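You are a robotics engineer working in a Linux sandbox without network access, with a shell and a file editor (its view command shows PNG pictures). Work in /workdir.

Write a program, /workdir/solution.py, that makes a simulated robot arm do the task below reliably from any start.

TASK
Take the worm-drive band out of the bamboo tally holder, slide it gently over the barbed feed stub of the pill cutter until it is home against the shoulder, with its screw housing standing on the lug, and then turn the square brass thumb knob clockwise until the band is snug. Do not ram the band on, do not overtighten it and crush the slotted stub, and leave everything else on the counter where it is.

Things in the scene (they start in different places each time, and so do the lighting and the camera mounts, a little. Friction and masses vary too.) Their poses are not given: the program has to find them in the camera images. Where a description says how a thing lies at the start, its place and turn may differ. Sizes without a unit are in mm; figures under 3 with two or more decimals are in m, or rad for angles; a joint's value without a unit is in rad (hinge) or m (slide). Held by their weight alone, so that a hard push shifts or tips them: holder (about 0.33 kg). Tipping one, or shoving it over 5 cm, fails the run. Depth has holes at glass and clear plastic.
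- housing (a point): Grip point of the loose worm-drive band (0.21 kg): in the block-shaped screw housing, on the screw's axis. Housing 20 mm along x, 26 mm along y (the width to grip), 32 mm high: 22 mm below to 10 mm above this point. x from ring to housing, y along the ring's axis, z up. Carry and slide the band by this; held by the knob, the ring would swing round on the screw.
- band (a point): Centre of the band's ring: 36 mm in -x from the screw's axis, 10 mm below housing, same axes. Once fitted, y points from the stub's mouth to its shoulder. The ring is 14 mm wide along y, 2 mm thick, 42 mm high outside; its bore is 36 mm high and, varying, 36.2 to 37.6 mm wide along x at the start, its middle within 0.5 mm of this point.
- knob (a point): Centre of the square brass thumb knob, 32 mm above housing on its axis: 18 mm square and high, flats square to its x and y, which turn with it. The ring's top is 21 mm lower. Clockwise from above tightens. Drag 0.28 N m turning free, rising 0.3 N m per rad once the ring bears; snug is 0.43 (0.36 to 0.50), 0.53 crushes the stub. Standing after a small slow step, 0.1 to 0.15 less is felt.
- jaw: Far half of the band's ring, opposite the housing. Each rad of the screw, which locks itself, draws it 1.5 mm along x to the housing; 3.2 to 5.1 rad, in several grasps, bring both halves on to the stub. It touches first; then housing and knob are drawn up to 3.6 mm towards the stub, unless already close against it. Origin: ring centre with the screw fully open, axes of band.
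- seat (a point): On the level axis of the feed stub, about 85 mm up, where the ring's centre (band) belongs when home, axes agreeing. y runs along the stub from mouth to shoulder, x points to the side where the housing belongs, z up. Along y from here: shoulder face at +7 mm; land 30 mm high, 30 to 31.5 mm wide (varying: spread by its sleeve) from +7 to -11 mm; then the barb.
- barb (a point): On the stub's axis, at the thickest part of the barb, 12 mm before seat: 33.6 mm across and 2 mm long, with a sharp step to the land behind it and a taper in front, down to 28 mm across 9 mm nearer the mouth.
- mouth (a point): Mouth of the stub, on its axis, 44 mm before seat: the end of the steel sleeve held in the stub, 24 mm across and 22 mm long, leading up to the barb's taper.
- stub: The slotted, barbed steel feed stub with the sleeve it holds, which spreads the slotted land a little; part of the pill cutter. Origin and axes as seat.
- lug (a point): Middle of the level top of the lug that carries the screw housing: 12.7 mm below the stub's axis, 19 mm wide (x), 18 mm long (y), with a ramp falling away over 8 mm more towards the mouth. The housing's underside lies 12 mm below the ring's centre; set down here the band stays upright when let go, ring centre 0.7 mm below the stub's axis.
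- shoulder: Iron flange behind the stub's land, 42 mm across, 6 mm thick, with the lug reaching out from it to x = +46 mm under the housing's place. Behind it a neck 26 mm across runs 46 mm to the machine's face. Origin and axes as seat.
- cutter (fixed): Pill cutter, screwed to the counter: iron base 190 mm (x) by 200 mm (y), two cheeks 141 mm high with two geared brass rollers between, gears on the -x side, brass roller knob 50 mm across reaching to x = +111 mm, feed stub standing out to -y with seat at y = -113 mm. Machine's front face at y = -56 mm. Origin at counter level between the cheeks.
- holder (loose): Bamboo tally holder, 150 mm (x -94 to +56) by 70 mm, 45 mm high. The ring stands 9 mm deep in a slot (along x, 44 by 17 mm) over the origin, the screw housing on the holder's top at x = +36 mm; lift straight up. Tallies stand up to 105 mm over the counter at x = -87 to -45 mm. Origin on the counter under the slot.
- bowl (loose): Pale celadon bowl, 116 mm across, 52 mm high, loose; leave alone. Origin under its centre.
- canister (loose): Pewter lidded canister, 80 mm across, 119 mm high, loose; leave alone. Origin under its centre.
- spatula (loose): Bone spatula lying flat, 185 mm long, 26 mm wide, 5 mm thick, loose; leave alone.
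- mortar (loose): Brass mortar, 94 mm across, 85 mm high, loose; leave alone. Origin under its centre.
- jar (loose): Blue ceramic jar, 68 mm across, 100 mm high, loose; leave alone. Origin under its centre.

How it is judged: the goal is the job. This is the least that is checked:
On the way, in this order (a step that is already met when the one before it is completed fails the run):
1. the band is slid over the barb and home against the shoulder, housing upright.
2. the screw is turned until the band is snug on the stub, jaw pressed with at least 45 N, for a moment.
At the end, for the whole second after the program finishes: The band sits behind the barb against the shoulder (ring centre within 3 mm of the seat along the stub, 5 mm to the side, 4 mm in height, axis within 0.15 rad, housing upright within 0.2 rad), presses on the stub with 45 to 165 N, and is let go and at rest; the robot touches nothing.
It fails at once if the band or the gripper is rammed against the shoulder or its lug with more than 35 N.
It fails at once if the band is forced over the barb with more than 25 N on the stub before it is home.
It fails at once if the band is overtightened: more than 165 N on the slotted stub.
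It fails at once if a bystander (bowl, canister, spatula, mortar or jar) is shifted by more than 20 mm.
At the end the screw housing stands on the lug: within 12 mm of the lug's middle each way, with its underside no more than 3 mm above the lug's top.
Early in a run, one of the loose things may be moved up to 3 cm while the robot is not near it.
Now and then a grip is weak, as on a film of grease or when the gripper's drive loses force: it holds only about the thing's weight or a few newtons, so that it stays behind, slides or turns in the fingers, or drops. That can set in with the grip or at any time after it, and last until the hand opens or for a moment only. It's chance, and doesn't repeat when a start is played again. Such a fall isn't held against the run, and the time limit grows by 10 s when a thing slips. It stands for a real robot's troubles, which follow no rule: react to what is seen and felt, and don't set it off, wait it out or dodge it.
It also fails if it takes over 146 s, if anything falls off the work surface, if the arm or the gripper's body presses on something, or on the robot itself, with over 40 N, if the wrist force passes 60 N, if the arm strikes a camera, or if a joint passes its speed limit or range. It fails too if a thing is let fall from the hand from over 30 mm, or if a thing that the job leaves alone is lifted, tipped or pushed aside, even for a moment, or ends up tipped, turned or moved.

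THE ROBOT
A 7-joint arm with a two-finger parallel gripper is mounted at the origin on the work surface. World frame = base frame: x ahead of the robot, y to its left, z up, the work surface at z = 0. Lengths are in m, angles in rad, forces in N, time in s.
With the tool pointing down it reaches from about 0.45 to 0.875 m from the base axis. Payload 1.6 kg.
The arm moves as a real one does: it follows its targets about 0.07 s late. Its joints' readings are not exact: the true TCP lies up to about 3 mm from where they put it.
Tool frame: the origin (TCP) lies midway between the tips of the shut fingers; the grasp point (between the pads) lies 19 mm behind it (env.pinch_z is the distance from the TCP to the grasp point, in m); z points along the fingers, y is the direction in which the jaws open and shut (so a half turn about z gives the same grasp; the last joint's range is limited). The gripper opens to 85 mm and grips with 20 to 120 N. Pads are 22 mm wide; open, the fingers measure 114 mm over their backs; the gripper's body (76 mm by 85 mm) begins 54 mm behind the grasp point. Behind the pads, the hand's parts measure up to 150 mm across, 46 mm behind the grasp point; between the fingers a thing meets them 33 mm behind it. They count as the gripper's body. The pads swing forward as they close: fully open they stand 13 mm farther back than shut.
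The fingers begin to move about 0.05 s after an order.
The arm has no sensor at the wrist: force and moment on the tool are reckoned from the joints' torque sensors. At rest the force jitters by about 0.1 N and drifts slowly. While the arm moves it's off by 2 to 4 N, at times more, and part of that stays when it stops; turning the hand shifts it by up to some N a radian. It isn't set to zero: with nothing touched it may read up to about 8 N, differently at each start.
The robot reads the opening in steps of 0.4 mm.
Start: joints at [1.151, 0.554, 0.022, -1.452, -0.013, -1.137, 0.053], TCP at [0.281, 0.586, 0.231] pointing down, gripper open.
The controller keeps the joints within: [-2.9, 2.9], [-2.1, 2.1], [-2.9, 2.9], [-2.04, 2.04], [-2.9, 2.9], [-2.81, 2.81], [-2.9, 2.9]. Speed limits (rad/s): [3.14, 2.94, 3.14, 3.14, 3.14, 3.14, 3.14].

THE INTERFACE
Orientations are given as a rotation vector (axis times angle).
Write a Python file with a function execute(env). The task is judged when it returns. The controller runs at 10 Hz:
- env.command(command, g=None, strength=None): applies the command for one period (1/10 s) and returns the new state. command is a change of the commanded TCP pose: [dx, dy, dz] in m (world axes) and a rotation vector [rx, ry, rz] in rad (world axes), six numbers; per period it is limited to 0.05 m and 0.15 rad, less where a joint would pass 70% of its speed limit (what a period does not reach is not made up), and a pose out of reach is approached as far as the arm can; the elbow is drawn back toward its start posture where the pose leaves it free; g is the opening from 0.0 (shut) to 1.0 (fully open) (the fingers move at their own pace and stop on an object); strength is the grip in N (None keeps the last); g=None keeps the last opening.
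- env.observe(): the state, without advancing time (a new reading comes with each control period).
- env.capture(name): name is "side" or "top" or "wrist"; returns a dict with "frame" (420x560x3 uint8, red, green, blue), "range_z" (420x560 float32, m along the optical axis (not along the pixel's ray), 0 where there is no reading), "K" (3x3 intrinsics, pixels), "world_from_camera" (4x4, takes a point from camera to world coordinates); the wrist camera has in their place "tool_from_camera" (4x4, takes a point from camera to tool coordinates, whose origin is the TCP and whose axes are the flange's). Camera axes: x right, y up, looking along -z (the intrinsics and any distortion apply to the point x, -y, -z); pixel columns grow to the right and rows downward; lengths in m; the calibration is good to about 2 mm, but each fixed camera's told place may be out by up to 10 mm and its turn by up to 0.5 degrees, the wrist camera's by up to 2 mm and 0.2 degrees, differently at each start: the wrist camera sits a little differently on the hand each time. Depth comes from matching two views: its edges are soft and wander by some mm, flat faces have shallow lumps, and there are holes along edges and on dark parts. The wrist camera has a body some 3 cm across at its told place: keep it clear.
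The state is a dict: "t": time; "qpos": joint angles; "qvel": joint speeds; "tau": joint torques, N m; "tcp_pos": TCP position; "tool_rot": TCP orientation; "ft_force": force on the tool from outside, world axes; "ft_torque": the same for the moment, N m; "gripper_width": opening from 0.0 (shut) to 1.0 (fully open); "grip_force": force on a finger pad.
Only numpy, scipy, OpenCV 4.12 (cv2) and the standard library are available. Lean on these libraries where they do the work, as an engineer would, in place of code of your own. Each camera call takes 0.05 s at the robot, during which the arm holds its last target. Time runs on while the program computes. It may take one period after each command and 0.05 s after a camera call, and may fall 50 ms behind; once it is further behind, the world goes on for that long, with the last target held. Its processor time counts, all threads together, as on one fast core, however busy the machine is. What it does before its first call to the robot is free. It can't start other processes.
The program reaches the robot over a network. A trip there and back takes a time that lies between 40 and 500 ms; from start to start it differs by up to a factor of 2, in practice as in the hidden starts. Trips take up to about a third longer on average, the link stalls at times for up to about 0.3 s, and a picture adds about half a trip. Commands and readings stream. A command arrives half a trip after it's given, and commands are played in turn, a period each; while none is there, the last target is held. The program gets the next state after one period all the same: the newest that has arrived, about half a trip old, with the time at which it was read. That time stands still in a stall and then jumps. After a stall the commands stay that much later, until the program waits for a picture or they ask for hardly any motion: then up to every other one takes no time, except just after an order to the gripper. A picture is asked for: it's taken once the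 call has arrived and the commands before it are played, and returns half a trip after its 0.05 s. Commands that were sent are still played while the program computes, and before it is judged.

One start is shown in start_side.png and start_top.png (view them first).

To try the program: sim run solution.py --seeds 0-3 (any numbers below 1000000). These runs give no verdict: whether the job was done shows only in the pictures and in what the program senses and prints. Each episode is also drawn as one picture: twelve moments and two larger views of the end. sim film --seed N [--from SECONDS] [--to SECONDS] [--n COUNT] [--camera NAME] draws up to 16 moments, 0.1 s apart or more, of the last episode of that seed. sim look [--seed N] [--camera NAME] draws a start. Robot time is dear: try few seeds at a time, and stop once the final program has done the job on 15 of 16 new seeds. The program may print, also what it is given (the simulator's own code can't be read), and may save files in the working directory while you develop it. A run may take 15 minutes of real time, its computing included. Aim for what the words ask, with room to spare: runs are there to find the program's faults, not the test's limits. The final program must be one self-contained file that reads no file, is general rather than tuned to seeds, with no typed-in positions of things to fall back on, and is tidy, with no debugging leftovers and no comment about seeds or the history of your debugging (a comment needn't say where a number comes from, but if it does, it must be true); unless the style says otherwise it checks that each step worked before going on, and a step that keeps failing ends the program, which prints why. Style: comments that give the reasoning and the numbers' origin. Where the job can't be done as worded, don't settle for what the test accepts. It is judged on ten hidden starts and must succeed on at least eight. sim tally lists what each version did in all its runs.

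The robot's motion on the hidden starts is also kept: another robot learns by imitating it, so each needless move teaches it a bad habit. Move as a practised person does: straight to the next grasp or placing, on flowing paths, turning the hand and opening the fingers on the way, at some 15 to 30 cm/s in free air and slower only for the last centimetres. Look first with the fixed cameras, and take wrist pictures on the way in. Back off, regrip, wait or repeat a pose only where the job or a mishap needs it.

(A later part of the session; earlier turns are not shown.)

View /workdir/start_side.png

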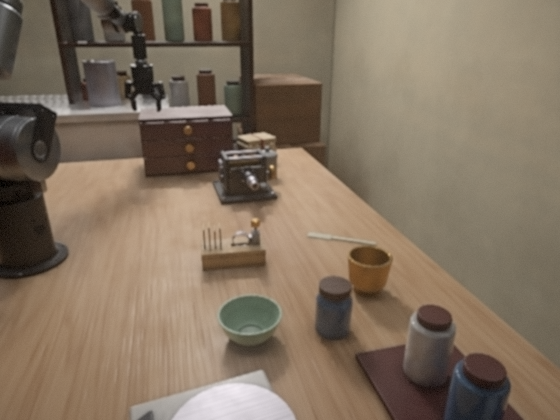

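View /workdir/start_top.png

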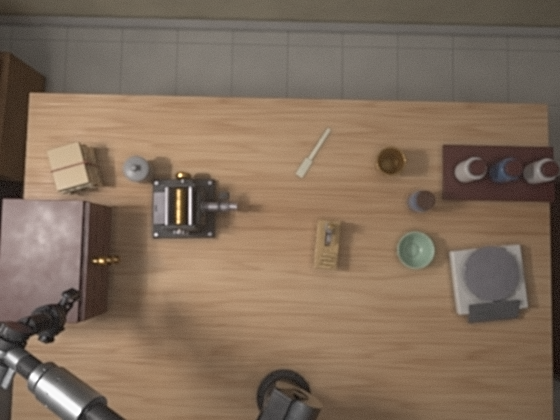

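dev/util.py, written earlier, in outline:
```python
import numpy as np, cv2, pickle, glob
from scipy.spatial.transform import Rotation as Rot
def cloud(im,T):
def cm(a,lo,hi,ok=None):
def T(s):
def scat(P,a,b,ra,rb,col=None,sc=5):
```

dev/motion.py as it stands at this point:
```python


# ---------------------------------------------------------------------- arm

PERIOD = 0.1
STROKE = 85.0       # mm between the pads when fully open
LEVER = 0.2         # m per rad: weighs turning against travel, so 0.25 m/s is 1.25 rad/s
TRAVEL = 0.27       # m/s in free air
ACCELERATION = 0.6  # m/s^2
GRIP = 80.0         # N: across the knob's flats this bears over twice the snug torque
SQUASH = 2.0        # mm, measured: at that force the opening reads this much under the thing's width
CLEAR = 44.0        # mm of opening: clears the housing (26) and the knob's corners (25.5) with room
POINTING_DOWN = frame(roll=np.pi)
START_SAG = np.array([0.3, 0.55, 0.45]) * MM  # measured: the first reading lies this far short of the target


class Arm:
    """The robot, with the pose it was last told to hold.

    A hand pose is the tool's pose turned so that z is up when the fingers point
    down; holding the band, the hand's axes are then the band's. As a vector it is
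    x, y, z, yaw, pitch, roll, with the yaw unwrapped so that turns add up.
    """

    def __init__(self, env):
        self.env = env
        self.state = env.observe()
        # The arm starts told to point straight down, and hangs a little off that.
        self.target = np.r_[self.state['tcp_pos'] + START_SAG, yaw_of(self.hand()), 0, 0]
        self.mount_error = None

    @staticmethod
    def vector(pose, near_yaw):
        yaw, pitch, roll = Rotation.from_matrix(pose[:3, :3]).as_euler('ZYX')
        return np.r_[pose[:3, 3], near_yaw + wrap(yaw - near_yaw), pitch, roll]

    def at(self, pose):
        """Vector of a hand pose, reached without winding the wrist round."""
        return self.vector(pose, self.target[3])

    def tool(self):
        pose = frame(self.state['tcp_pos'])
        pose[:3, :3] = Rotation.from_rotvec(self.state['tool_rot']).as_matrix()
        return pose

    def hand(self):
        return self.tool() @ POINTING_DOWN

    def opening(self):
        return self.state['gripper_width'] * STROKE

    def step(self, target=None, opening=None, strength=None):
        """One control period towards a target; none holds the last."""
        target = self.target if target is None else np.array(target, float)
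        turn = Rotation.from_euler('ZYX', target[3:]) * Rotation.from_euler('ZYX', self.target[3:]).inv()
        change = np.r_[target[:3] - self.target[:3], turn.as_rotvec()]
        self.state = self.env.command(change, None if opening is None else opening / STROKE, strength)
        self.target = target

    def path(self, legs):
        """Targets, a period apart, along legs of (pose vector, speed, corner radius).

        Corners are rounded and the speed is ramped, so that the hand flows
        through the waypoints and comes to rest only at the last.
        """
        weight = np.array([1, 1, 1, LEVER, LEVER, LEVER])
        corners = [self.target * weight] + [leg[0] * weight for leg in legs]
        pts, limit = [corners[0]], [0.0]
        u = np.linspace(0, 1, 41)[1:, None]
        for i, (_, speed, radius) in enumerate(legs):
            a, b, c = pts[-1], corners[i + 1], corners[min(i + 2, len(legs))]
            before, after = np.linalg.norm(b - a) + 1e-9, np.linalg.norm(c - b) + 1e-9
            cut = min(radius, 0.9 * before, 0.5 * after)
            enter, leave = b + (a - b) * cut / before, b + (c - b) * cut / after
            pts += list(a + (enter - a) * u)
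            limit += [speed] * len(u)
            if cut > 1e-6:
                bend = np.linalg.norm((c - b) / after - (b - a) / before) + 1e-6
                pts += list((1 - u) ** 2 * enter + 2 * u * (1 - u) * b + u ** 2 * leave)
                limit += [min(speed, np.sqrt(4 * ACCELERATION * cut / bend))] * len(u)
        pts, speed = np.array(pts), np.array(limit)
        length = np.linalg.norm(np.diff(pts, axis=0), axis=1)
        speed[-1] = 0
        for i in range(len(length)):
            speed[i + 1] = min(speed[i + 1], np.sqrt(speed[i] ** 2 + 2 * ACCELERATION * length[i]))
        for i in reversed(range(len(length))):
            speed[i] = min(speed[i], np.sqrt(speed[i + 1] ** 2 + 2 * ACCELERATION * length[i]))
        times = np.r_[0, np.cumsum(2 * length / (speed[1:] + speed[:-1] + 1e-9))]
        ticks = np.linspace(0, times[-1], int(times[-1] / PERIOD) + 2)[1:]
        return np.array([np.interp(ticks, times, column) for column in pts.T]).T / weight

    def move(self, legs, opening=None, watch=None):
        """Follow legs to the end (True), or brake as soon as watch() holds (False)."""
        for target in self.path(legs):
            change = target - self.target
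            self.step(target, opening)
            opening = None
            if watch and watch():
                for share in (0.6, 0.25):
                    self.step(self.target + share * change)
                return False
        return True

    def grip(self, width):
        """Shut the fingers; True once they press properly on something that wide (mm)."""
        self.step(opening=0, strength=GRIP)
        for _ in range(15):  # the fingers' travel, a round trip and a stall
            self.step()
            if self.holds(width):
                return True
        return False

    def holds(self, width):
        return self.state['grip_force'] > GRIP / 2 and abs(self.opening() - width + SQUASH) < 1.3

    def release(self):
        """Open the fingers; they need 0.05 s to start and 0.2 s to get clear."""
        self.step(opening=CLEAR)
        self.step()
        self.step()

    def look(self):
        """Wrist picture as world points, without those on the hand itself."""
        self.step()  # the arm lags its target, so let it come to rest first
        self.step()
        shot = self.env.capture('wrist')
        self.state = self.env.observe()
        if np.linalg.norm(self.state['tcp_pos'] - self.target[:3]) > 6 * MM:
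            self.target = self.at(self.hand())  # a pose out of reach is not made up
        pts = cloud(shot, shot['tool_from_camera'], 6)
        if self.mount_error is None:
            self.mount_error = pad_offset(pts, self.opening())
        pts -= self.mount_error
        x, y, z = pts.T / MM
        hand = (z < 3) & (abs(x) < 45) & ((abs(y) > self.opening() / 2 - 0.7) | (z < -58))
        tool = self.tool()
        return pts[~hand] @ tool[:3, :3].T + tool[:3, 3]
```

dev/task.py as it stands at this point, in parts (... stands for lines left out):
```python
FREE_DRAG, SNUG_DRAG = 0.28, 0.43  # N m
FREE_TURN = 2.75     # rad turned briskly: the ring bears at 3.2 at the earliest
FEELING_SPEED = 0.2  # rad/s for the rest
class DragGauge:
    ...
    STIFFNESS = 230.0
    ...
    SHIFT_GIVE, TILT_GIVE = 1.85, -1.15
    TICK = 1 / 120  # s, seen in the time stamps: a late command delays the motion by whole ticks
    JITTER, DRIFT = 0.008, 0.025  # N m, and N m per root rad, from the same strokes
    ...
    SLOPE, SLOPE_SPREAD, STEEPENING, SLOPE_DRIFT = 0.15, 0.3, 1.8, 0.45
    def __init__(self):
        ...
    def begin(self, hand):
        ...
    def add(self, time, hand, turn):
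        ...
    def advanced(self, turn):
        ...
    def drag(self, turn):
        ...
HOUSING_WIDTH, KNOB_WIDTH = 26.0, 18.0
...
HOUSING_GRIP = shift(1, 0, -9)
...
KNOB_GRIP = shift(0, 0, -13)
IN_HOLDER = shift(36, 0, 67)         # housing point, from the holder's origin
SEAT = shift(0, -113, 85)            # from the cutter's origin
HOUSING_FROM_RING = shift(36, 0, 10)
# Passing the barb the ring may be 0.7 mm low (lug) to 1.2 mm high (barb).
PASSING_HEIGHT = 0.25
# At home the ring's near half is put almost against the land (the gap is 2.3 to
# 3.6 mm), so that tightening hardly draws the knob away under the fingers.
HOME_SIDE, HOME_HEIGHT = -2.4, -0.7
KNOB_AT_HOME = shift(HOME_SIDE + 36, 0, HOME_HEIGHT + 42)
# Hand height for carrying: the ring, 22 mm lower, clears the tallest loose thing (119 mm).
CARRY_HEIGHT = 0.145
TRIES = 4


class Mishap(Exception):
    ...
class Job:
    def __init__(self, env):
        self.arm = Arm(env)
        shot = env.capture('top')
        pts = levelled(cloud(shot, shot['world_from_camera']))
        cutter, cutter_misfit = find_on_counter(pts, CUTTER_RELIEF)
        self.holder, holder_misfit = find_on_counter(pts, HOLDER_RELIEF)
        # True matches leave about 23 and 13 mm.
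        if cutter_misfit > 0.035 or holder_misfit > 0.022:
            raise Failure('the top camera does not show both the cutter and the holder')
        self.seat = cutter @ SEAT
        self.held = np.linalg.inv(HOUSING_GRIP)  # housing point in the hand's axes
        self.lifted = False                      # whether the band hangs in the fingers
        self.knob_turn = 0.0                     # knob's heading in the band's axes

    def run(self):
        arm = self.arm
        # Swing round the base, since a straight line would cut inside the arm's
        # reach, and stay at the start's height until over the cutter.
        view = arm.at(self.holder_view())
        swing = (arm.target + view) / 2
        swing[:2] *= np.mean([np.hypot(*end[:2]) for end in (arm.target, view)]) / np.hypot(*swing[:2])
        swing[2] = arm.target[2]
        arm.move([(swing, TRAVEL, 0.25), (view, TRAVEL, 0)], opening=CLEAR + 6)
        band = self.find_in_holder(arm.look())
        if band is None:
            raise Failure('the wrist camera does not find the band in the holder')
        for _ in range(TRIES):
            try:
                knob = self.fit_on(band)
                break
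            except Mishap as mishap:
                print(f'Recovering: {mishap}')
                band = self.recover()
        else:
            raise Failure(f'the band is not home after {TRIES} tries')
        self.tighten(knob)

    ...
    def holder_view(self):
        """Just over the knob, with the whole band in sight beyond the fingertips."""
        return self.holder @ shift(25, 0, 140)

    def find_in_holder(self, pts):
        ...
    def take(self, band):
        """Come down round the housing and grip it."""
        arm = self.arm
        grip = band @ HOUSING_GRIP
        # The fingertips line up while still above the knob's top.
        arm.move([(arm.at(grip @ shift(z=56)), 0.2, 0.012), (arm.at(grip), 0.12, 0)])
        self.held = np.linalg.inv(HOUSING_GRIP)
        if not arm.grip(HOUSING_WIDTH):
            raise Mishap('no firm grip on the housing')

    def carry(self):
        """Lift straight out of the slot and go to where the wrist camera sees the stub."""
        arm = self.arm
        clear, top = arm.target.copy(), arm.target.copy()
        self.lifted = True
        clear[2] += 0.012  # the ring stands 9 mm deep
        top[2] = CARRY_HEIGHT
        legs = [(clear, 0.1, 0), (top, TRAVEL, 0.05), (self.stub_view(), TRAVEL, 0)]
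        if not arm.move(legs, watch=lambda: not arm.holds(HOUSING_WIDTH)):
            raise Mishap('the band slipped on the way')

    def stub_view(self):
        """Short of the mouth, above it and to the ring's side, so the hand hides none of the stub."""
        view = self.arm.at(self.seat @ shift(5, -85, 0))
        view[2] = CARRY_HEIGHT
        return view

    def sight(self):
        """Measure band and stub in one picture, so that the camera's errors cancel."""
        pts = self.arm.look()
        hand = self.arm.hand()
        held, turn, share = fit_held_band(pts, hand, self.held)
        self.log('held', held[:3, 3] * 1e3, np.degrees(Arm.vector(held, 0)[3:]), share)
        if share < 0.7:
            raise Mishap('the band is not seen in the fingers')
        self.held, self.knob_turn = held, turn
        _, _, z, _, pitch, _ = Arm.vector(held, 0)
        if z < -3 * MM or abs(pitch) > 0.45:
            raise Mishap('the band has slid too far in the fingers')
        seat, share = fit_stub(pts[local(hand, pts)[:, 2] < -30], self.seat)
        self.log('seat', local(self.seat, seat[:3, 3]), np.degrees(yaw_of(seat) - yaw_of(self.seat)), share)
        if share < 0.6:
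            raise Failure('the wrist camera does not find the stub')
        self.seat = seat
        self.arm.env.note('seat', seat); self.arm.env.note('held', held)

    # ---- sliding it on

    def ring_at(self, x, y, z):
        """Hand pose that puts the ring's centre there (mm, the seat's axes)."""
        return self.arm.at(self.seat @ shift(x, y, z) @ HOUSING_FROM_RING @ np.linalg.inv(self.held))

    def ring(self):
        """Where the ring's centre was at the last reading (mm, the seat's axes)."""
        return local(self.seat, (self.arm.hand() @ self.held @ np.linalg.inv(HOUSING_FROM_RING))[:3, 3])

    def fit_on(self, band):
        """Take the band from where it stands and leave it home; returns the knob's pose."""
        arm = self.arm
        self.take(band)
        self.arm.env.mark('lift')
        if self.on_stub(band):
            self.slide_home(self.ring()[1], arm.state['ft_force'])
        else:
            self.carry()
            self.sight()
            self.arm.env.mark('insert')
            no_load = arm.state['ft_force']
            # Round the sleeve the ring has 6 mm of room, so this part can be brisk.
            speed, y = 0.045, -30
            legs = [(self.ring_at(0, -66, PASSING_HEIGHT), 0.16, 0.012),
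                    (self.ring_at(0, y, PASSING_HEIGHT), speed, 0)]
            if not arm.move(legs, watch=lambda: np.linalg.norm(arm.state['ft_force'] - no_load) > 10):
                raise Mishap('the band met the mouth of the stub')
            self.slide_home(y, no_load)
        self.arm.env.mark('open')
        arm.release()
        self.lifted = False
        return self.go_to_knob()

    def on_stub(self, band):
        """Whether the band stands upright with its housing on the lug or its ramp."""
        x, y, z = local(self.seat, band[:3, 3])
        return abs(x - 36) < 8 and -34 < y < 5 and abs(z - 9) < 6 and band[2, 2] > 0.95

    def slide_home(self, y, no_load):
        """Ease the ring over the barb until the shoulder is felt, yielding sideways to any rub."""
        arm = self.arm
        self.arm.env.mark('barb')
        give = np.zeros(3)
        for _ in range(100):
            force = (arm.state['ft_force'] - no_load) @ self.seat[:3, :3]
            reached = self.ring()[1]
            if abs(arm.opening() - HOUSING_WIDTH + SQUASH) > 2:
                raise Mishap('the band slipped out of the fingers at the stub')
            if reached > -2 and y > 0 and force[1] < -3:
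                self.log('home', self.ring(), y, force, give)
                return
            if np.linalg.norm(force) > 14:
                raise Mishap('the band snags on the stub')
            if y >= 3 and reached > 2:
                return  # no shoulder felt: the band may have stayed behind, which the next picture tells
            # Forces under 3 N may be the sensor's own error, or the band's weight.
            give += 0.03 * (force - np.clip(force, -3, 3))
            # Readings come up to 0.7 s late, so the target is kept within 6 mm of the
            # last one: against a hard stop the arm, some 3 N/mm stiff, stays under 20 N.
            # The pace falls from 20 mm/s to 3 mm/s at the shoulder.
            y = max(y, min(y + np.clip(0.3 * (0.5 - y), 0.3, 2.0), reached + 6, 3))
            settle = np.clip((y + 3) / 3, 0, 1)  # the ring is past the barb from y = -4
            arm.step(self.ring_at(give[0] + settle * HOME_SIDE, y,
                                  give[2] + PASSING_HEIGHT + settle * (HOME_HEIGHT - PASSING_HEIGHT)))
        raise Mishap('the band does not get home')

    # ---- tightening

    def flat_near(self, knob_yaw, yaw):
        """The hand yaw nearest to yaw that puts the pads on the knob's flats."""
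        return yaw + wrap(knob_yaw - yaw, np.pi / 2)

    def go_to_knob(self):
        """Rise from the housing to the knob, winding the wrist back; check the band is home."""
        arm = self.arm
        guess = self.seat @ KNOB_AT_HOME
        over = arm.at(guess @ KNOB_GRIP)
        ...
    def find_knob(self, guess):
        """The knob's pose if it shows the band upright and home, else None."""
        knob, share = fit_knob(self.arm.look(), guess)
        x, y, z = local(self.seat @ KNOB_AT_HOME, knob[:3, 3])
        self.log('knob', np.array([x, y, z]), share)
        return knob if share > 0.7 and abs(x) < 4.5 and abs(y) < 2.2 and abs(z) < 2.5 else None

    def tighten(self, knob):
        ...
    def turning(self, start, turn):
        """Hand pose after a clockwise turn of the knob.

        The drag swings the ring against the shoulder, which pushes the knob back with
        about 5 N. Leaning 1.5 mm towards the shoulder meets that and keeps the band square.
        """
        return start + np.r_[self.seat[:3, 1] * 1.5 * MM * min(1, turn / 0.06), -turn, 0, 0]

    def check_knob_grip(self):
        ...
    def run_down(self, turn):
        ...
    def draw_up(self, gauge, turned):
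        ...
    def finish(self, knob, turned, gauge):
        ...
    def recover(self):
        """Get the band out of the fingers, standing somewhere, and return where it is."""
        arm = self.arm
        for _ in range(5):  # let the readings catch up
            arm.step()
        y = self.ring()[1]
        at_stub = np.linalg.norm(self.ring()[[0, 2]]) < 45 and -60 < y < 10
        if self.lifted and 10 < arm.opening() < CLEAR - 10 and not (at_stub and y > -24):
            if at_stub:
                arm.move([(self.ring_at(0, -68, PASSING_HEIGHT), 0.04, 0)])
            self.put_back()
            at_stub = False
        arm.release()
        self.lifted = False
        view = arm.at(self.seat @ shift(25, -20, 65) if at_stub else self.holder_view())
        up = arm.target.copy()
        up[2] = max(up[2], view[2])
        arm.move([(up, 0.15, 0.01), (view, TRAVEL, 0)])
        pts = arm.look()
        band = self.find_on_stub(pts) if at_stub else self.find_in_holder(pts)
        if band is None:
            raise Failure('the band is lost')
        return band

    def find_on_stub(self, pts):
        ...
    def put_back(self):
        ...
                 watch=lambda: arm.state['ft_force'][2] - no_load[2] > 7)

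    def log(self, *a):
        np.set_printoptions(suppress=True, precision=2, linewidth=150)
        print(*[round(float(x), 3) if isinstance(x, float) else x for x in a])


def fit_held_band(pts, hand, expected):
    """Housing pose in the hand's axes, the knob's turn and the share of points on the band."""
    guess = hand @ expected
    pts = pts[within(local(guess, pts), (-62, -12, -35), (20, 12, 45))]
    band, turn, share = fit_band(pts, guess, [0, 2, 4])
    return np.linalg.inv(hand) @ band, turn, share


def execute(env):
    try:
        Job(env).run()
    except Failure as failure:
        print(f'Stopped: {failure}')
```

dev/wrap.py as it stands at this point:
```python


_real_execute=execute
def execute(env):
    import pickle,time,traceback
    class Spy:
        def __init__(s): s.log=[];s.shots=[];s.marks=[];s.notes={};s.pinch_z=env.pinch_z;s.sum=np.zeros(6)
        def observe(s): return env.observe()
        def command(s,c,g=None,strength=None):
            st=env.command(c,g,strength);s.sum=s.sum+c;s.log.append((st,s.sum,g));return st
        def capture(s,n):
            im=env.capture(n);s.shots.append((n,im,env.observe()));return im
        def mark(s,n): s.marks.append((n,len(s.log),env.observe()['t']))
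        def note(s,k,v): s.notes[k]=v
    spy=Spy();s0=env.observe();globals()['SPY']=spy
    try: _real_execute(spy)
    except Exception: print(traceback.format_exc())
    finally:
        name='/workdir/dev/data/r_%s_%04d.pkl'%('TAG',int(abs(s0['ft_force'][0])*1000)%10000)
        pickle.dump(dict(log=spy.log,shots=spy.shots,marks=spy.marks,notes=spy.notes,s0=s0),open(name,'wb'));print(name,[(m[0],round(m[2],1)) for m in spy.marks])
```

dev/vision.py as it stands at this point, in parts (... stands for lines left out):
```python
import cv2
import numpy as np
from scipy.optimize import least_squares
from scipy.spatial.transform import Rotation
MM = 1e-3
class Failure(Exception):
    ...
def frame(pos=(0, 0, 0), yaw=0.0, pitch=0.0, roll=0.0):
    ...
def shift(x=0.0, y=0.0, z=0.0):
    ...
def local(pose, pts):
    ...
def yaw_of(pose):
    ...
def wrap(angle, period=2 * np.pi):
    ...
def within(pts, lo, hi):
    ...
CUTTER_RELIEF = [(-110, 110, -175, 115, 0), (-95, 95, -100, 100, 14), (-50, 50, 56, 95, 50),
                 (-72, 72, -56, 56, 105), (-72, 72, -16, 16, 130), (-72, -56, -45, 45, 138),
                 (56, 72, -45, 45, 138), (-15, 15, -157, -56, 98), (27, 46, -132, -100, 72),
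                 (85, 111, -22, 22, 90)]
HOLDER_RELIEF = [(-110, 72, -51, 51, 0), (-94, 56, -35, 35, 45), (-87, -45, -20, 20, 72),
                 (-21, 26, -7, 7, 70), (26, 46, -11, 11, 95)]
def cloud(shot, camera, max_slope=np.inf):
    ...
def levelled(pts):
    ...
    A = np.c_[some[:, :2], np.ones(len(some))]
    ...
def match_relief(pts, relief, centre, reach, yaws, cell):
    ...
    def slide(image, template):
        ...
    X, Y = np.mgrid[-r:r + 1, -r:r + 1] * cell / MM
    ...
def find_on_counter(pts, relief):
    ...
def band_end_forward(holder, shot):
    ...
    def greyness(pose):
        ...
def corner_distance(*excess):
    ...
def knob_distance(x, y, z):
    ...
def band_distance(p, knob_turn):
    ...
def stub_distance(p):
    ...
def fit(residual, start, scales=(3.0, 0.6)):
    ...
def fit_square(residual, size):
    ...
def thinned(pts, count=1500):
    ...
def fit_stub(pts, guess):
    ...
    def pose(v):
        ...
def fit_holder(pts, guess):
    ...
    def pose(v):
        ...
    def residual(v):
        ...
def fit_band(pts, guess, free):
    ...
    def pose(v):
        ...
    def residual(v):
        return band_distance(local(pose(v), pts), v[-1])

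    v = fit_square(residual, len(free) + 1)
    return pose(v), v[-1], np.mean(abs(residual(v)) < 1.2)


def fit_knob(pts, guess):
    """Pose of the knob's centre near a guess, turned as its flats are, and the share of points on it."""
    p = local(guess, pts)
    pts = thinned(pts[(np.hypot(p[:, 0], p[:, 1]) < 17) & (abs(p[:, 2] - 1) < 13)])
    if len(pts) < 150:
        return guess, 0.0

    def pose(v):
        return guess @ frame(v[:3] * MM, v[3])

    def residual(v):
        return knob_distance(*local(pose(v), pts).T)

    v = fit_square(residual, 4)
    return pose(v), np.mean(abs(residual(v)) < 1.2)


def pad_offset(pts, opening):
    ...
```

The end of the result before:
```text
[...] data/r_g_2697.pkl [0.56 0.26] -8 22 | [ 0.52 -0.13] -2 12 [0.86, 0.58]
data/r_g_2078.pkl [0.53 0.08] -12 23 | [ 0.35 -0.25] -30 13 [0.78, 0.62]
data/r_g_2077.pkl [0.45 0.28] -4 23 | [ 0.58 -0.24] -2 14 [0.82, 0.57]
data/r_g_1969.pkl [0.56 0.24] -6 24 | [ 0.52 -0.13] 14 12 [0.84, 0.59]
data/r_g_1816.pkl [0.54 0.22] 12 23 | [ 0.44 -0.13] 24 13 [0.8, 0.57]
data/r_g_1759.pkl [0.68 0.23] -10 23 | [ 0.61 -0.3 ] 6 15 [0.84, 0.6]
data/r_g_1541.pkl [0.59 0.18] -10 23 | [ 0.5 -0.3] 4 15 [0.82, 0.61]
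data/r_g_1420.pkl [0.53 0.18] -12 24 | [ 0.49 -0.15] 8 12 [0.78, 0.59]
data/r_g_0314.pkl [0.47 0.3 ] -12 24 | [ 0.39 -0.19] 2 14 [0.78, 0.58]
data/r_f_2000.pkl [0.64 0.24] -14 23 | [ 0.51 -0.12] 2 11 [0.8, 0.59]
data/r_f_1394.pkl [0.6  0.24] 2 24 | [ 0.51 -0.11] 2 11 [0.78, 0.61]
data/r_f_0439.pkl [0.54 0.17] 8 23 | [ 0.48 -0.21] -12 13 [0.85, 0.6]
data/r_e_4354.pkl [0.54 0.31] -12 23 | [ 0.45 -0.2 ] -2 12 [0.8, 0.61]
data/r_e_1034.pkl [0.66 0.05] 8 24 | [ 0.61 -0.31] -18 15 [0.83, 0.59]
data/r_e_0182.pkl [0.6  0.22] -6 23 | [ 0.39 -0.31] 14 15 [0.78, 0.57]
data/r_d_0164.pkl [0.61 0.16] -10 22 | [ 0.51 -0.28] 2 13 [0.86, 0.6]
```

```bash
cd /workdir/dev; cat > j5.py <<'E'
from util import *
np.set_printoptions(suppress=True,precision=1,linewidth=200)
for f in sorted(glob.glob('data/r_g_*')):
    d=pickle.load(open(f,'rb'));L=d['log'];G=lambda k:np.array([x[0][k] for x in L]);t=G('t');o=[]
    for n,im,s in d['shots'][1:]:
        k=np.searchsorted(t,s['t']-1e-6)-1;o.append((s['tcp_pos']-d['s0']['tcp_pos']-L[k][1][:3])*1e3-[.3,.55,.45])
    mk={}
    for x in d['marks']: mk.setdefault(x[0],x[1])
    g=G('grip_force')[mk['insert']:mk['open']] if 'open' in mk else np.zeros(1)
    print(f[9:13],'q4 %.2f q7 %.2f %.2f'%(G('qpos')[:,3].min(),G('qpos')[:,6].min(),G('qpos')[:,6].max()),'grip %.1f %.1f'%(g.min()-g[0],g.max()-g[0]),*o)
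d=pickle.load(open('data/r_g_2892.pkl','rb'));L=d['log']
print(np.array([[x[0]['t'],*((x[0]['tcp_pos']-d['s0']['tcp_pos']-x[1][:3])*1e3),x[0]['tcp_pos'][2]*1e3] for x in L if 7<x[0]['t']<16.5]))
E
python3 j5.py
```

```text
0314 q4 -2.00 q7 -0.75 2.02 grip -0.0 0.3 [-0.3 -0.6  0.3] [-0.1 -0.3  0.1] [0.1 0.1 0.7] [-0.  -0.5  0.3] [0.2 0.4 0.4]
1420 q4 -1.90 q7 -0.54 0.19 grip 0.0 0.0 [ 0.6  0.5 -0.1] [ 0.1 -0.4  0.5] [-0.   0.4  0.1]
1541 q4 -1.78 q7 -0.72 2.06 grip -0.1 1.1 [ 0.4  0.4 -0. ] [0.  0.3 0. ] [-0.1 -0.6 -0.1] [-0.1 -0.7  0.1] [-0.4 -0.5  0. ] [-0.1 -0.3  0.2] [0.5 0.  0.6]
1759 q4 -1.56 q7 -0.84 1.94 grip -0.0 0.6 [ 0.6  0.6 -0.1] [0.4 0.4 0.6] [-0.2 -0.5  0.3] [-0.  -0.4  0.6] [0.5 0.1 0.6]
1816 q4 -1.97 q7 -1.41 1.40 grip -0.0 0.1 [-0.3 -0.5  0.2] [-0.  -0.1  0.1] [-0.2 -0.4  0.1] [-0.2 -0.4  0.2] [0.4 0.  0.4]
1969 q4 -1.86 q7 -1.16 1.63 grip -0.1 1.0 [ 0.4  0.4 -0.1] [0.2 0.  0.3] [-0.1 -0.5  0.1] [-0.1 -0.3  0.1] [0.6 0.  0.5]
2077 q4 -2.03 q7 -2.16 0.55 grip -0.1 1.4 [ 0.4  0.6 -0. ] [ 0.2 -0.2  0.2] [ 0.  -0.2  0.3] [-0.1 -0.4  0.1] [0.2 0.4 0.5]
2078 q4 -2.01 q7 -0.90 1.81 grip -0.0 0.1 [-0.1 -0.3  0.3] [0.3 0.  0.1] [ 0.  -0.6  0.4] [-0.  -0.3  0.2] [ 0.5 -0.3  0.5]
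2697 q4 -1.84 q7 -1.01 1.74 grip -0.0 1.2 [0.7 0.5 0. ] [0.  0.2 0.4] [-0.2 -0.5  0.3] [ 0.  -0.4  0.3] [0.6 0.1 0.5]
2727 q4 -1.98 q7 -1.70 1.12 grip -0.0 0.1 [-0.2 -0.5  0.2] [-0.  -0.1 -0. ] [-0.2 -0.4  0.1] [-0.1 -0.4  0.1] [ 0.4 -0.1  0.4]
2859 q4 -1.99 q7 -2.88 0.05 grip 0.0 0.0 [-0.  -0.3  0.3]
2892 q4 -1.84 q7 -1.17 1.65 grip -0.0 0.1 [0.6 0.3 0. ] [ 0.2  0.3 -0.1] [-0.1 -0.  -0.1] [-0.2 -0.2  0.3] [-0.3 -0.4  0.2] [-0.1 -0.4  0.4] [ 0.4 -0.1  0.6]
[[  7.   -0.2   0.9   0.5  58.6]
 [  7.1   0.1   0.9  -0.5  57.6]
 [  7.2   0.3   0.6  -0.1  57.9]
 [  7.3   0.4   0.6   0.4  58.4]
 [  7.4   0.2   0.7  -2.7  58.3]
 [  7.5   0.2   0.6 -11.3  58.3]
 [  7.6   0.2   0.5 -23.9  58.3]
 [  7.7   0.    0.3 -42.4  58.3]
 [  7.8  -3.8  -4.7 -64.7  59.4]
 [  7.9 -17.8 -19.7 -77.2  63.7]
 [  8.  -25.1 -29.  -76.9  74.1]
 [  8.1 -27.8 -33.5 -63.8  91.4]
 [  8.2 -26.2 -31.8 -42.6 112.5]
 [  8.3 -18.9 -24.5 -22.3 132.9]
 [  8.4  -6.8 -10.4  -6.  149.2]
 [  8.5  -1.2  -2.6   0.  155.2]
 [  8.6   0.3   0.3   1.1 156.2]
 [  8.7   0.8   0.7   3.6 156. ]
 [  8.8   3.6   3.6  10.1 155.7]
 [  8.9  11.8  13.1  10.6 155.1]
 [  9.   20.9  23.4  10.5 155. ]
 [  9.1  26.6  29.4   9.8 154.4]
 [  9.2  27.8  30.    6.3 150.8]
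 [  9.3  21.7  24.7   0.8 145.4]
 [  9.4  11.9  14.2  -0.9 143.6]
 [ 10.2   0.5   0.8   3.1 144.9]
 [ 10.3   0.3   0.7  11.4 144.9]
 [ 10.4   0.1   0.6  22.8 144.9]
 [ 10.5  -0.1   0.5  34.3 145. ]
 [ 10.6  -0.3  -0.1  45.2 144.5]
 [ 10.7   0.1  -0.3  51.5 139.5]
 [ 10.8   0.   -0.   48.4 129.6]
 [ 10.9  -0.4   0.3  36.4 115.5]
 [ 11.   -0.6   0.1  26.7 104.4]
 [ 11.1  -0.4  -0.2  16.1  92.3]
 [ 11.2  -0.4   0.1   9.   83.8]
 [ 11.3  -0.2   0.9   5.8  79.1]
 [ 11.4   0.6   1.    6.6  78.5]
 [ 11.5   0.9   0.7   7.5  77.9]
 [ 11.6   0.7   0.6   7.5  76.5]
 [ 11.7   0.5   0.6   7.2  74.7]
 [ 11.8   0.4   0.5   6.9  73. ]
 [ 11.9   0.3   0.5   6.8  71.5]
 [ 12.    0.3   0.4   6.9  70.1]
 [ 12.1   0.3   0.3   7.   68.8]
 [ 12.2   0.4   0.1   6.5  67.3]
 [ 12.3   0.3   0.2   5.1  65.9]
 [ 12.4   0.3   0.3   3.5  64.4]
 [ 12.5   0.2   0.3   2.2  63. ]
 [ 12.6   0.2   0.4  -2.   61.7]
 [ 12.7   0.2   0.5 -11.1  61.1]
 [ 12.8   0.3   0.6 -24.9  61. ]
 [ 12.9   0.2   0.6 -39.6  60.9]
 [ 13.    0.1   0.6 -53.6  61.6]
 [ 13.1  -1.3   1.3 -63.8  65.7]
 [ 13.2   1.6   1.3 -61.6  78. ]
 [ 13.3   9.6   0.9 -48.1  92.3]
 [ 13.4  12.1   0.3 -32.3 108.1]
 [ 13.5  12.1   0.4 -16.5 123.9]
 [ 13.6  11.9   0.8  -5.4 135. ]
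 [ 14.4  -0.9   0.5   2.9 140.8]
 [ 14.5  -4.1   0.5  10.4 140.8]
 [ 14.6  -9.    0.4  23.1 140.8]
 [ 14.7 -11.4   0.4  38.2 140.8]
 [ 14.8 -10.6   0.4  48.8 139.8]
 [ 14.9  -8.2   0.4  55.2 134.7]
 [ 15.   -4.5   0.6  56.9 125. ]
 [ 15.1   0.4   0.4  49.2 109.1]
 [ 15.2   0.5   0.4  37.6  94.6]
 [ 15.3   0.1   0.3  26.4  83.5]
 [ 15.4   0.4   0.2  15.9  73. ]
 [ 15.5   0.1   0.4   6.1  63.2]
 [ 15.6  -0.3   0.7   0.5  57.6]
 [ 15.7  -0.1   0.5  -0.3  56.8]
 [ 15.8   0.2   0.4   0.1  57.2]
 [ 15.9   0.2   0.6  -2.7  57.3]
 [ 16.    0.3   0.7 -11.3  57.2]
 [ 16.1   0.3   0.7 -23.9  57.2]
 [ 16.2   0.1   0.5 -42.3  57.2]
 [ 16.3  -3.5  -3.9 -64.7  58.2]
 [ 16.4 -17.1 -18.4 -77.2  63.2]]
```

```bash
cd /workdir/dev; python3 - <<'E'
s=open('motion.py').read()
s=s.replace("> 6 * MM:","> 2.5 * MM:")
s=s.replace('''class Arm:
''','''def in_reach(target):
    """A free-air pose, moved outward if it lies at the inner edge of the arm's reach (0.45 m)."""
    return np.r_[target[:2] * max(1, 0.465 / np.hypot(*target[:2])), target[2:]]


def round_base(start, end, height):
    """Halfway pose of a swing round the base; a straight line could cut inside the reach."""
    middle = (start + end) / 2
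    middle[:2] *= (np.hypot(*start[:2]) + np.hypot(*end[:2])) / 2 / np.hypot(*middle[:2])
    middle[2] = height
    return middle


class Arm:
''',1)
s=s.replace('''        self.step()  # the arm lags its target, so let it come to rest first
        self.step()
''','''        self.hold(2)  # the arm lags its target, so let it come to rest first
''').replace('''        self.step(opening=CLEAR)
        self.step()
        self.step()
''','''        self.step(opening=CLEAR)
        self.hold(2)
''').replace('''    def path(self, legs):''','''    def hold(self, periods):
        for _ in range(periods):
            self.step()

    def path(self, legs):''')
s=s.replace("        self.target = target\n","        self.target = target\n")
open('motion.py','w').write(s)

s=open('task.py').read()
s=s.replace("self.holder, holder_misfit = find","holder, holder_misfit = find").replace("        self.seat = cutter @ SEAT\n","        self.holder = band_end_forward(holder, shot)\n        self.seat = cutter @ SEAT\n")
a=s.index("        # Swing round the base");b=s.index("        band = self.find_in_holder(arm.look())")
s=s[:a]+'''        view = self.holder_view()
        # The start's height is kept until over the cutter.
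        arm.move([(round_base(arm.target, view, arm.target[2]), TRAVEL, 0.25), (view, TRAVEL, 0)], opening=CLEAR + 6)
'''+s[b:]
s=s.replace("return self.holder @ shift(25, 0, 140)","return in_reach(self.arm.at(self.holder @ shift(25, 0, 140)))")
s=s.replace("view = arm.at(self.seat @ shift(25, -20, 65) if at_stub else self.holder_view())","view = arm.at(self.seat @ shift(25, -20, 65)) if at_stub else self.holder_view()")
a=s.index("    def carry(self)");b=s.index("    # ---- sliding it on")
s=s[:a]+'''    def carry(self):
        """Lift straight out of the slot and go to where the wrist camera sees the stub."""
        arm = self.arm
        self.lifted = True
        clear, top = arm.target.copy(), arm.target.copy()
        clear[2] += 0.012  # the ring stands 9 mm deep
        top[2] = CARRY_HEIGHT
        # Short of the mouth, above it and to the ring's side, the hand hides none of the stub.
        view = in_reach(arm.at(self.seat @ shift(5, -85, 48)))
        legs = [(clear, 0.1, 0), (top, TRAVEL, 0.05),
                (round_base(top, view, CARRY_HEIGHT + 0.005), TRAVEL, 0.15), (view, TRAVEL, 0)]
        weak = set()

        def grip_gone():
            # A moment's weakness only shifts the band, which the next picture measures.
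            if not arm.holds(HOUSING_WIDTH):
                weak.add(arm.state['t'])
            return len(weak) >= 3

        if not arm.move(legs, watch=grip_gone):
            raise Mishap('the grip gave way while carrying')

    def measure_held(self, pts):
        """Update where the band sits in the fingers."""
        held, turn, share = fit_held_band(pts, self.arm.hand(), self.held)
        self.log('held', held[:3, 3] * 1e3, np.degrees(Arm.vector(held, 0)[3:]), share)
        if share < 0.7:
            raise Mishap('the band is not seen in the fingers')
        self.held, self.knob_turn = held, turn
        self.grip_force = self.arm.state['grip_force']
        x, _, z, _, pitch, _ = Arm.vector(held, 0)
        # Beyond this too little of the pads is on the housing, or they would meet the shoulder.
        if z < -2 * MM or not -7 * MM < x < 2.5 * MM or abs(pitch) > 0.35:
            raise Mishap('the band has slid too far in the fingers')

    def sight(self):
        """Measure band and stub in one picture, so that the camera's errors cancel."""
        pts = self.arm.look()
        self.measure_held(pts)
        beyond_band = band_distance(local(self.arm.hand() @ self.held, pts), self.knob_turn) > 4
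        seat, share = fit_stub(pts[beyond_band], self.seat)
        self.log('seat', local(self.seat, seat[:3, 3]), np.degrees(yaw_of(seat) - yaw_of(self.seat)), share)
        if share < 0.6:
            raise Failure('the wrist camera does not find the stub')
        self.seat = seat
        self.arm.env.note('seat', seat); self.arm.env.note('held', self.held)

'''+s[b:]
a=s.index("    def fit_on(self");b=s.index("    def on_stub(")
s=s[:a]+'''    def fit_on(self, band):
        """Take the band from where it stands and leave it home; returns the knob's pose."""
        arm = self.arm
        self.take(band)
        self.arm.env.mark('lift')
        if self.on_stub(band):
            y = self.ring()[1]
            no_load = arm.state['ft_force']
        else:
            self.carry()
            self.sight()
            self.arm.env.mark('insert')
            y = -55  # the ring's front edge is 4 mm short of the mouth
            no_load = arm.state['ft_force']
            arm.move([(self.ring_at(0, y - 12, PASSING_HEIGHT), 0.16, 0.012),
                      (self.ring_at(0, y, PASSING_HEIGHT), 0.05, 0)])
        for _ in range(TRIES):
            if self.slide_home(y, no_load):
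                break
            print('Recovering: the band has shifted in the fingers or snags')
            y = min(self.ring()[1], y + 60) - 6
            arm.move([(self.ring_at(0, y, PASSING_HEIGHT), 0.04, 0)])
            pts = arm.look()
            self.measure_held(pts[stub_distance(local(self.seat, pts)) > 1.5])
            arm.move([(self.ring_at(0, y, PASSING_HEIGHT), 0.02, 0)])
        else:
            raise Mishap('the band will not slide home')
        self.arm.env.mark('open')
        arm.release()
        self.lifted = False
        return self.go_to_knob()

'''.replace("min(self.ring()[1], y + 60) - 6","self.ring()[1] - 6")+s[b:]
a=s.index("    def slide_home(");b=s.index("    # ---- tightening")
s=s[:a]+'''    def slide_home(self, y, no_load):
        """Ease the ring along from y until the shoulder is felt; False if something is amiss on the way."""
        arm = self.arm
        self.arm.env.mark('barb')
        give = np.zeros(3)
        for _ in range(120):
            force = (arm.state['ft_force'] - no_load) @ self.seat[:3, :3]
            reached = self.ring()[1]
            if arm.opening() < HOUSING_WIDTH - SQUASH - 2:
                raise Mishap('the band slipped out of the fingers at the stub')
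            if reached > -2.5 and y > 0.5 and force[1] < -3 - 0.2 * max(force[2], 0):  # beyond the lug's rubbing
                self.log('home', self.ring(), y, force, give)
                self.seat = self.seat @ shift(y=reached)  # touch tells this better than the picture
                return True
            if y >= 4 and reached > 3:
                return True  # no shoulder felt: the next picture tells whether the band stayed behind
            # The pad force holds within 1.5 N unless the grip has faltered, and
            # a shift matters until the lug carries the housing.
            faltered = abs(arm.state['grip_force'] - self.grip_force) > 3 and reached < -18
            if faltered or -force[1] > 8 or np.linalg.norm(force) > 15:
                return False
            # Forces under 3 N may be the sensor's own error, or the band's weight.
            give += 0.03 * (force - np.clip(force, -3, 3))
            # Readings come up to 0.7 s late, so the pace drops as the target gets ahead of
            # them: against a hard stop the arm, some 3 N/mm stiff, then stays under 25 N.
            # That gives about 13 mm/s, falling to 5 mm/s at the shoulder.
            pace = min(0.5 * (8 - (y - reached)), max(0.3 * (1 - y), 0.5), 1.6)
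            y = min(y + max(pace, 0), 4)
            settle = np.clip((y + 3) / 3, 0, 1)  # the ring is past the barb from y = -4
            arm.step(self.ring_at(give[0] + settle * HOME_SIDE, y,
                                  give[2] + PASSING_HEIGHT + settle * (HOME_HEIGHT - PASSING_HEIGHT)))
        return False

'''+s[b:]
s=s.replace("HOME_SIDE, HOME_HEIGHT = -2.4, -0.7\nKNOB_AT_HOME = shift(HOME_SIDE + 36, 0, HOME_HEIGHT + 42)","HOME_SIDE = -2.4\nHOME_HEIGHT = -0.4  # just touching the lug, give or take the picture's error\nKNOB_AT_HOME = shift(HOME_SIDE + 36, 0, 42 - 0.7)")
s=s.replace("""            raise Mishap('no firm grip on the housing')
""","""            raise Mishap('no firm grip on the housing')
        self.grip_force = arm.state['grip_force']
""").replace("        self.lifted = False                      #","        self.grip_force = GRIP                   # pad force when that was last measured\n        self.lifted = False                      #")
s=s.replace('''        about 5 N. Leaning 1.5 mm towards the shoulder meets that and keeps the band square.
        """
        return start + np.r_[self.seat[:3, 1] * 1.5 * MM * min(1, turn / 0.06), -turn, 0, 0]''','''        about 5 N. Aiming 1.8 mm beyond the knob's place meets that and keeps the band square.
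        """
        lean = (1.8 - local(self.seat, start[:3])[1]) * MM * min(1, turn / 0.06)
        return start + np.r_[self.seat[:3, 1] * lean, -turn, 0, 0]''')
s=s.replace("""        for _ in range(5):  # let the readings catch up
            arm.step()
""","""        arm.hold(5)  # let the readings catch up
""").replace("not (at_stub and y > -24)","not (at_stub and y > -12)").replace("abs(y) < 2.2","abs(y) < 2.5")
a=s.index("def fit_held_band");b=s.index("def execute")
s=s[:a]+s[b:]
open('task.py','w').write(s)
s=open('vision.py').read()
s=s.replace("def fit_knob(",'''def fit_held_band(pts, hand, expected):
    """Housing pose in the hand's axes, the knob's turn and the share of points on the band.

    Between the pads the band can only slide and pitch. If it is not where it was,
    try it lower down and with the ring swung down.
    """
    best = (expected, 0.0, 0.0)
    for drop, swing in ((0, 0), (8, 0), (4, 0.4), (16, 0), (12, 0.4), (8, 0.9)):
        guess = hand @ expected @ frame((0, 0, -drop * MM), pitch=-swing)
        near = within(local(guess, pts), (-62, -12, -35), (20, 12, 45))
        band, turn, share = fit_band(pts[near], guess, [0, 2, 4])
        if share > best[2]:
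            best = (np.linalg.inv(hand) @ band, turn, share)
        if share > 0.9:
            break
    return best


def fit_knob(''')
open('vision.py','w').write(s)
E
cat vision.py motion.py task.py wrap.py | sed 's/TAG/h/' > run.py; cd ..; sim run dev/run.py --seeds 21-32 | grep -v drawn | cut -c1-130
```

```text
seed 21: ran (46.78 s, 0.65 s of it while the program computed)
  peaks (forces smoothed over 0.04 s; joint_speed as a share of its limit): {'wrist_N': 14.57, 'joint_speed': 0.37}
  printed:
    holder [ 0.6   1.16 -0.57] 0.956 [ 1.   -0.67  0.  ]
    Recovering: the grip gave way while carrying
    put back [-0.34  0.    9.16] [ 0.    0.21 -0.  ] 0.977
    holder [ 0.16  1.74 -0.65] 0.951 [ 1.   -0.67  0.  ]
    held [-0.84  0.    9.47] [ 0.    0.05 -0.  ] 0.982
    seat [-10.87 -21.53   1.03] -0.216 0.892
    home [-2.53  0.56 -0.54] 3.422 [ 0.02 -3.35  0.18] [0. 0. 0.]
    knob [-0.3   0.34 -1.2 ] 0.983
    knob [ 0.   -0.28  0.08] 0.985
    short 0.039
    knob [-0.84 -0.35  0.11] 0.965
    Band home and snug: 0.43 N m after 4.41 rad.
    /workdir/dev/data/r_h_2859.pkl [('lift', 6.8), ('lift', 14.8), ('insert', 17.6), ('barb', 18.4), ('open', 23.6), ('grip', 26.3
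seed 22: ran (40.83 s, 0.44 s of it while the program computed)
  peaks (forces smoothed over 0.04 s; joint_speed as a share of its limit): {'wrist_N': 13.42, 'joint_speed': 0.37}
  printed:
    holder [-0.77 -2.17 -0.53] 0.943 [-0.36 -0.42  0.  ]
    held [-0.26 -0.    9.57] [ 0.   -0.03  0.  ] 0.987
    seat [-0.4  -4.4  -0.04] 0.21 0.895
    home [-1.84 -1.19 -0.99] 2.245 [ 0.08 -3.79  0.63] [0. 0. 0.]
    knob [-0.54  1.1  -1.73] 0.983
    knob [-0.1  -0.48  0.26] 0.983
    short 0.044
    knob [-0.74  0.7  -0.09] 0.969
    Band home and snug: 0.43 N m after 4.17 rad.
    /workdir/dev/data/r_h_0627.pkl [('lift', 7.7), ('insert', 10.4), ('barb', 11.2), ('open', 17.4), ('grip', 20.3), ('turn1', 21.
seed 23: ran (48.0 s, 0.71 s of it while the program computed)
  peaks (forces smoothed over 0.04 s; joint_speed as a share of its limit): {'wrist_N': 13.68, 'joint_speed': 0.37}
  printed:
    holder [ 0.01 -3.3  -0.66] 0.959 [-0.06 -0.42  0.  ]
    Recovering: the grip gave way while carrying
    put back [-0.17  0.    9.6 ] [0.   0.03 0.  ] 0.98
    holder [-0.28 -1.07 -0.55] 0.957 [-0.06 -0.42  0.  ]
    held [-0.16 -0.    9.97] [0.   0.04 0.  ] 0.978
    seat [-7.2  -4.35  1.27] -1.586 0.902
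    home [-2.1   0.06 -0.17] 2.903 [ 0.2  -3.35  0.18] [0. 0. 0.]
    knob [ 0.3   0.33 -0.33] 0.98
    knob [ 0.4  -0.2   0.52] 0.981
    short 0.032
    knob [-0.18  0.01  0.54] 0.964
    Band home and snug: 0.42 N m after 4.70 rad.
    /workdir/dev/data/r_h_2955.pkl [('lift', 7.0), ('lift', 14.9), ('insert', 17.7), ('barb', 18.5), ('open', 23.3), ('grip', 26.2
seed 24: ran (27.76 s, 0.44 s of it while the program computed)
  peaks (forces smoothed over 0.04 s; joint_speed as a share of its limit): {'wrist_N': 13.1, 'joint_speed': 0.36}
  printed:
    holder [ 0.37  0.37 -0.52] 0.94 [ 1.68 -2.37  0.  ]
    held [-0.81  0.    9.58] [0.   0.22 0.  ] 0.978
    seat [ 10.91 -22.35  -0.6 ] -0.256 0.894
    home [-2.35  0.21 -0.54] 3.253 [ 1.77 -4.2  -1.16] [0. 0. 0.]
    knob [ 0.75 -0.9  -0.34] 0.983
    knob [ 0.62 -2.63 -0.2 ] 0.978
    Stopped: the band came away from the shoulder while being tightened
    /workdir/dev/data/r_h_0854.pkl [('lift', 6.8), ('insert', 9.6), ('barb', 10.4), ('open', 15.7), ('grip', 18.5), ('turn1', 19.1
seed 25: ran (38.28 s, 0.45 s of it while the program computed)
  peaks (forces smoothed over 0.04 s; joint_speed as a share of its limit): {'wrist_N': 13.19, 'joint_speed': 0.36}
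  printed:
    holder [ 1.17 -3.36 -0.44] 0.949 [-0.63 -1.94  0.  ]
    held [-1.29  0.    9.56] [0. 0. 0.] 0.981
    seat [ 7.3  -3.14  0.19] -2.22 0.89
    home [-1.51 -1.34 -0.18] 1.894 [ 0.66 -3.75 -1.2 ] [0. 0. 0.]
    knob [-0.38  0.83 -0.93] 0.976
    knob [ 0.43 -1.08 -0.15] 0.98
    short 0.054
    knob [0.31 1.06 0.25] 0.978
    Band home and snug: 0.44 N m after 3.92 rad.
    /workdir/dev/data/r_h_1523.pkl [('lift', 7.4), ('insert', 9.9), ('barb', 10.7), ('open', 16.4), ('grip', 19.4), ('turn1', 20.1
seed 26: ran (44.25 s, 0.53 s of it while the program computed)
  peaks (forces smoothed over 0.04 s; joint_speed as a share of its limit): {'wrist_N': 14.16, 'joint_speed': 0.36}
  printed:
    holder [ 0.09 -2.39 -0.66] 0.961 [-1.01 -1.21  0.  ]
    held [-0.53  0.    9.04] [ 0.    0.02 -0.  ] 0.975
    seat [ 11.92 -16.42   1.17] -0.568 0.895
    home [-2.43  0.25 -0.38] 3.961 [ 1.68 -3.89 -1.41] [0. 0. 0.]
    knob [-0.06  1.09 -0.93] 0.974
    knob [-0.06 -0.44 -0.55] 0.976
    short 0.027
    knob [-1.27  0.55 -0.23] 0.97
    Band home and snug: 0.45 N m after 4.96 rad.
    /workdir/dev/data/r_h_1225.pkl [('lift', 6.9), ('insert', 9.4), ('barb', 10.2), ('open', 16.7), ('grip', 20.0), ('turn1', 20.8
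seed 27: ran (40.57 s, 0.48 s of it while the program computed)
  peaks (forces smoothed over 0.04 s; joint_speed as a share of its limit): {'wrist_N': 14.26, 'joint_speed': 0.37}
  printed:
    holder [-0.52 -0.87 -0.5 ] 0.95 [0.43 0.33 0.  ]
    held [-0.68 -0.    9.16] [ 0.   -0.15 -0.  ] 0.972
    seat [-8.    4.47 -0.09] -3.3 0.894
    home [-2.31 -0.2  -0.33] 2.925 [ 2.36 -4.08 -1.57] [0. 0. 0.]
    knob [-0.13  1.04 -1.35] 0.979
    knob [ 0.18 -0.83  0.11] 0.975
    short -0.001
    knob [-0.89  0.03 -0.37] 0.969
    Band home and snug: 0.42 N m after 4.97 rad.
    /workdir/dev/data/r_h_0219.pkl [('lift', 6.4), ('insert', 8.6), ('barb', 9.4), ('open', 14.5), ('grip', 17.4), ('turn1', 18.0)
seed 28: ran (36.87 s, 0.52 s of it while the program computed)
  peaks (forces smoothed over 0.04 s; joint_speed as a share of its limit): {'wrist_N': 13.65, 'joint_speed': 0.37}
  printed:
    holder [ 1.03  0.21 -0.53] 0.964 [ 1.14 -1.66  0.  ]
    held [-0.78  0.    9.49] [ 0.   -0.09  0.  ] 0.979
    seat [  5.11 -16.03  -0.81] 0.374 0.905
    home [-2.18  0.26 -0.46] 3.596 [-0.87 -5.52  4.96] [ 0.   -0.02  0.28]
    knob [-0.14  0.28 -0.69] 0.979
    knob [ 0.28 -0.18  0.78] 0.983
    short 0.052
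    knob [-0.2  -0.46  0.26] 0.975
    Band home and snug: 0.43 N m after 4.14 rad.
    /workdir/dev/data/r_h_2251.pkl [('lift', 6.7), ('insert', 8.9), ('barb', 9.7), ('open', 14.7), ('grip', 17.6), ('turn1', 18.2)
seed 29: ran (39.23 s, 0.5 s of it while the program computed)
  peaks (forces smoothed over 0.04 s; joint_speed as a share of its limit): {'wrist_N': 14.48, 'joint_speed': 0.36}
  printed:
    holder [ 0.41 -0.73 -0.51] 0.953 [-0.69 -0.59  0.  ]
    held [-1.14  0.    9.19] [ 0.   -0.08 -0.  ] 0.974
    seat [ 3.06 -8.49  1.48] -1.133 0.898
    home [-2.36  0.4  -0.3 ] 2.876 [-0.28 -3.33  1.06] [0. 0. 0.]
    knob [ 0.6   0.42 -1.15] 0.976
    knob [ 0.72 -0.65 -0.52] 0.975
    short 0.069
    knob [-0.33  0.43  0.01] 0.966
    Band home and snug: 0.42 N m after 4.32 rad.
    /workdir/dev/data/r_h_2096.pkl [('lift', 6.3), ('insert', 8.9), ('barb', 9.7), ('open', 15.4), ('grip', 18.5), ('turn1', 19.2)
seed 30: ran (39.43 s, 0.46 s of it while the program computed)
  peaks (forces smoothed over 0.04 s; joint_speed as a share of its limit): {'wrist_N': 13.1, 'joint_speed': 0.37}
  printed:
    holder [ 0.57 -0.85 -0.57] 0.951 [-0.71 -0.41  0.  ]
    held [-1.21  0.    8.86] [ 0.   -0.48  0.  ] 0.983
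    seat [ 3.48 -4.84  0.27] -1.965 0.892
    home [-2.52 -0.17 -0.62] 3.205 [ 1.16 -3.06  0.02] [0. 0. 0.]
    knob [-0.99  0.89 -1.95] 0.976
    knob [-0.49  0.02  0.01] 0.98
    short 0.006
    knob [-0.64  0.1  -0.45] 0.978
    Band home and snug: 0.43 N m after 4.56 rad.
    /workdir/dev/data/r_h_1528.pkl [('lift', 6.7), ('insert', 9.3), ('barb', 10.1), ('open', 15.3), ('grip', 18.1), ('turn1', 18.9
seed 31: ran (43.67 s, 0.45 s of it while the program computed)
  peaks (forces smoothed over 0.04 s; joint_speed as a share of its limit): {'wrist_N': 13.34, 'joint_speed': 0.36}
  printed:
    holder [ 1.37  0.35 -0.39] 0.964 [1.38 0.58 0.  ]
    held [-1.47  0.    4.34] [ 0.   -4.47 -0.  ] 0.972
    seat [-18.06  -9.82   0.13] -1.014 0.895
    home [-2.06 -0.09 -0.45] 3.238 [ 1.41 -4.16  5.72] [0.   0.   0.23]
    knob [-0.07 -0.06 -0.95] 0.98
    knob [ 0.01 -1.08 -0.42] 0.98
    short 0.02
    knob [-1.19 -0.28 -0.38] 0.969
    Band home and snug: 0.42 N m after 4.97 rad.
    /workdir/dev/data/r_h_2418.pkl [('lift', 7.1), ('insert', 10.2), ('barb', 10.9), ('open', 16.8), ('grip', 20.1), ('turn1', 20.
seed 32: ran (40.06 s, 0.46 s of it while the program computed)
  peaks (forces smoothed over 0.04 s; joint_speed as a share of its limit): {'wrist_N': 13.72, 'joint_speed': 0.36}
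  printed:
    holder [ 0.39 -2.04 -0.63] 0.95 [ 0.51 -1.09  0.  ]
    held [-0.88  0.    9.66] [0.   0.35 0.  ] 0.977
    seat [  0.9  -27.18   0.93] -1.518 0.902
    home [-2.03  0.42 -0.35] 3.235 [ 2.25 -5.18  3.57] [ 0.   -0.01  0.18]
    knob [-0.23 -0.35 -0.77] 0.982
    knob [ 0.37 -1.58 -0.07] 0.976
    short 0.025
    knob [-0.61 -0.15  0.13] 0.977
    Band home and snug: 0.42 N m after 4.55 rad.
    /workdir/dev/data/r_h_1753.pkl [('lift', 6.9), ('insert', 9.7), ('barb', 10.5), ('open', 15.5), ('grip', 18.3), ('turn1', 18.9
12 run
```

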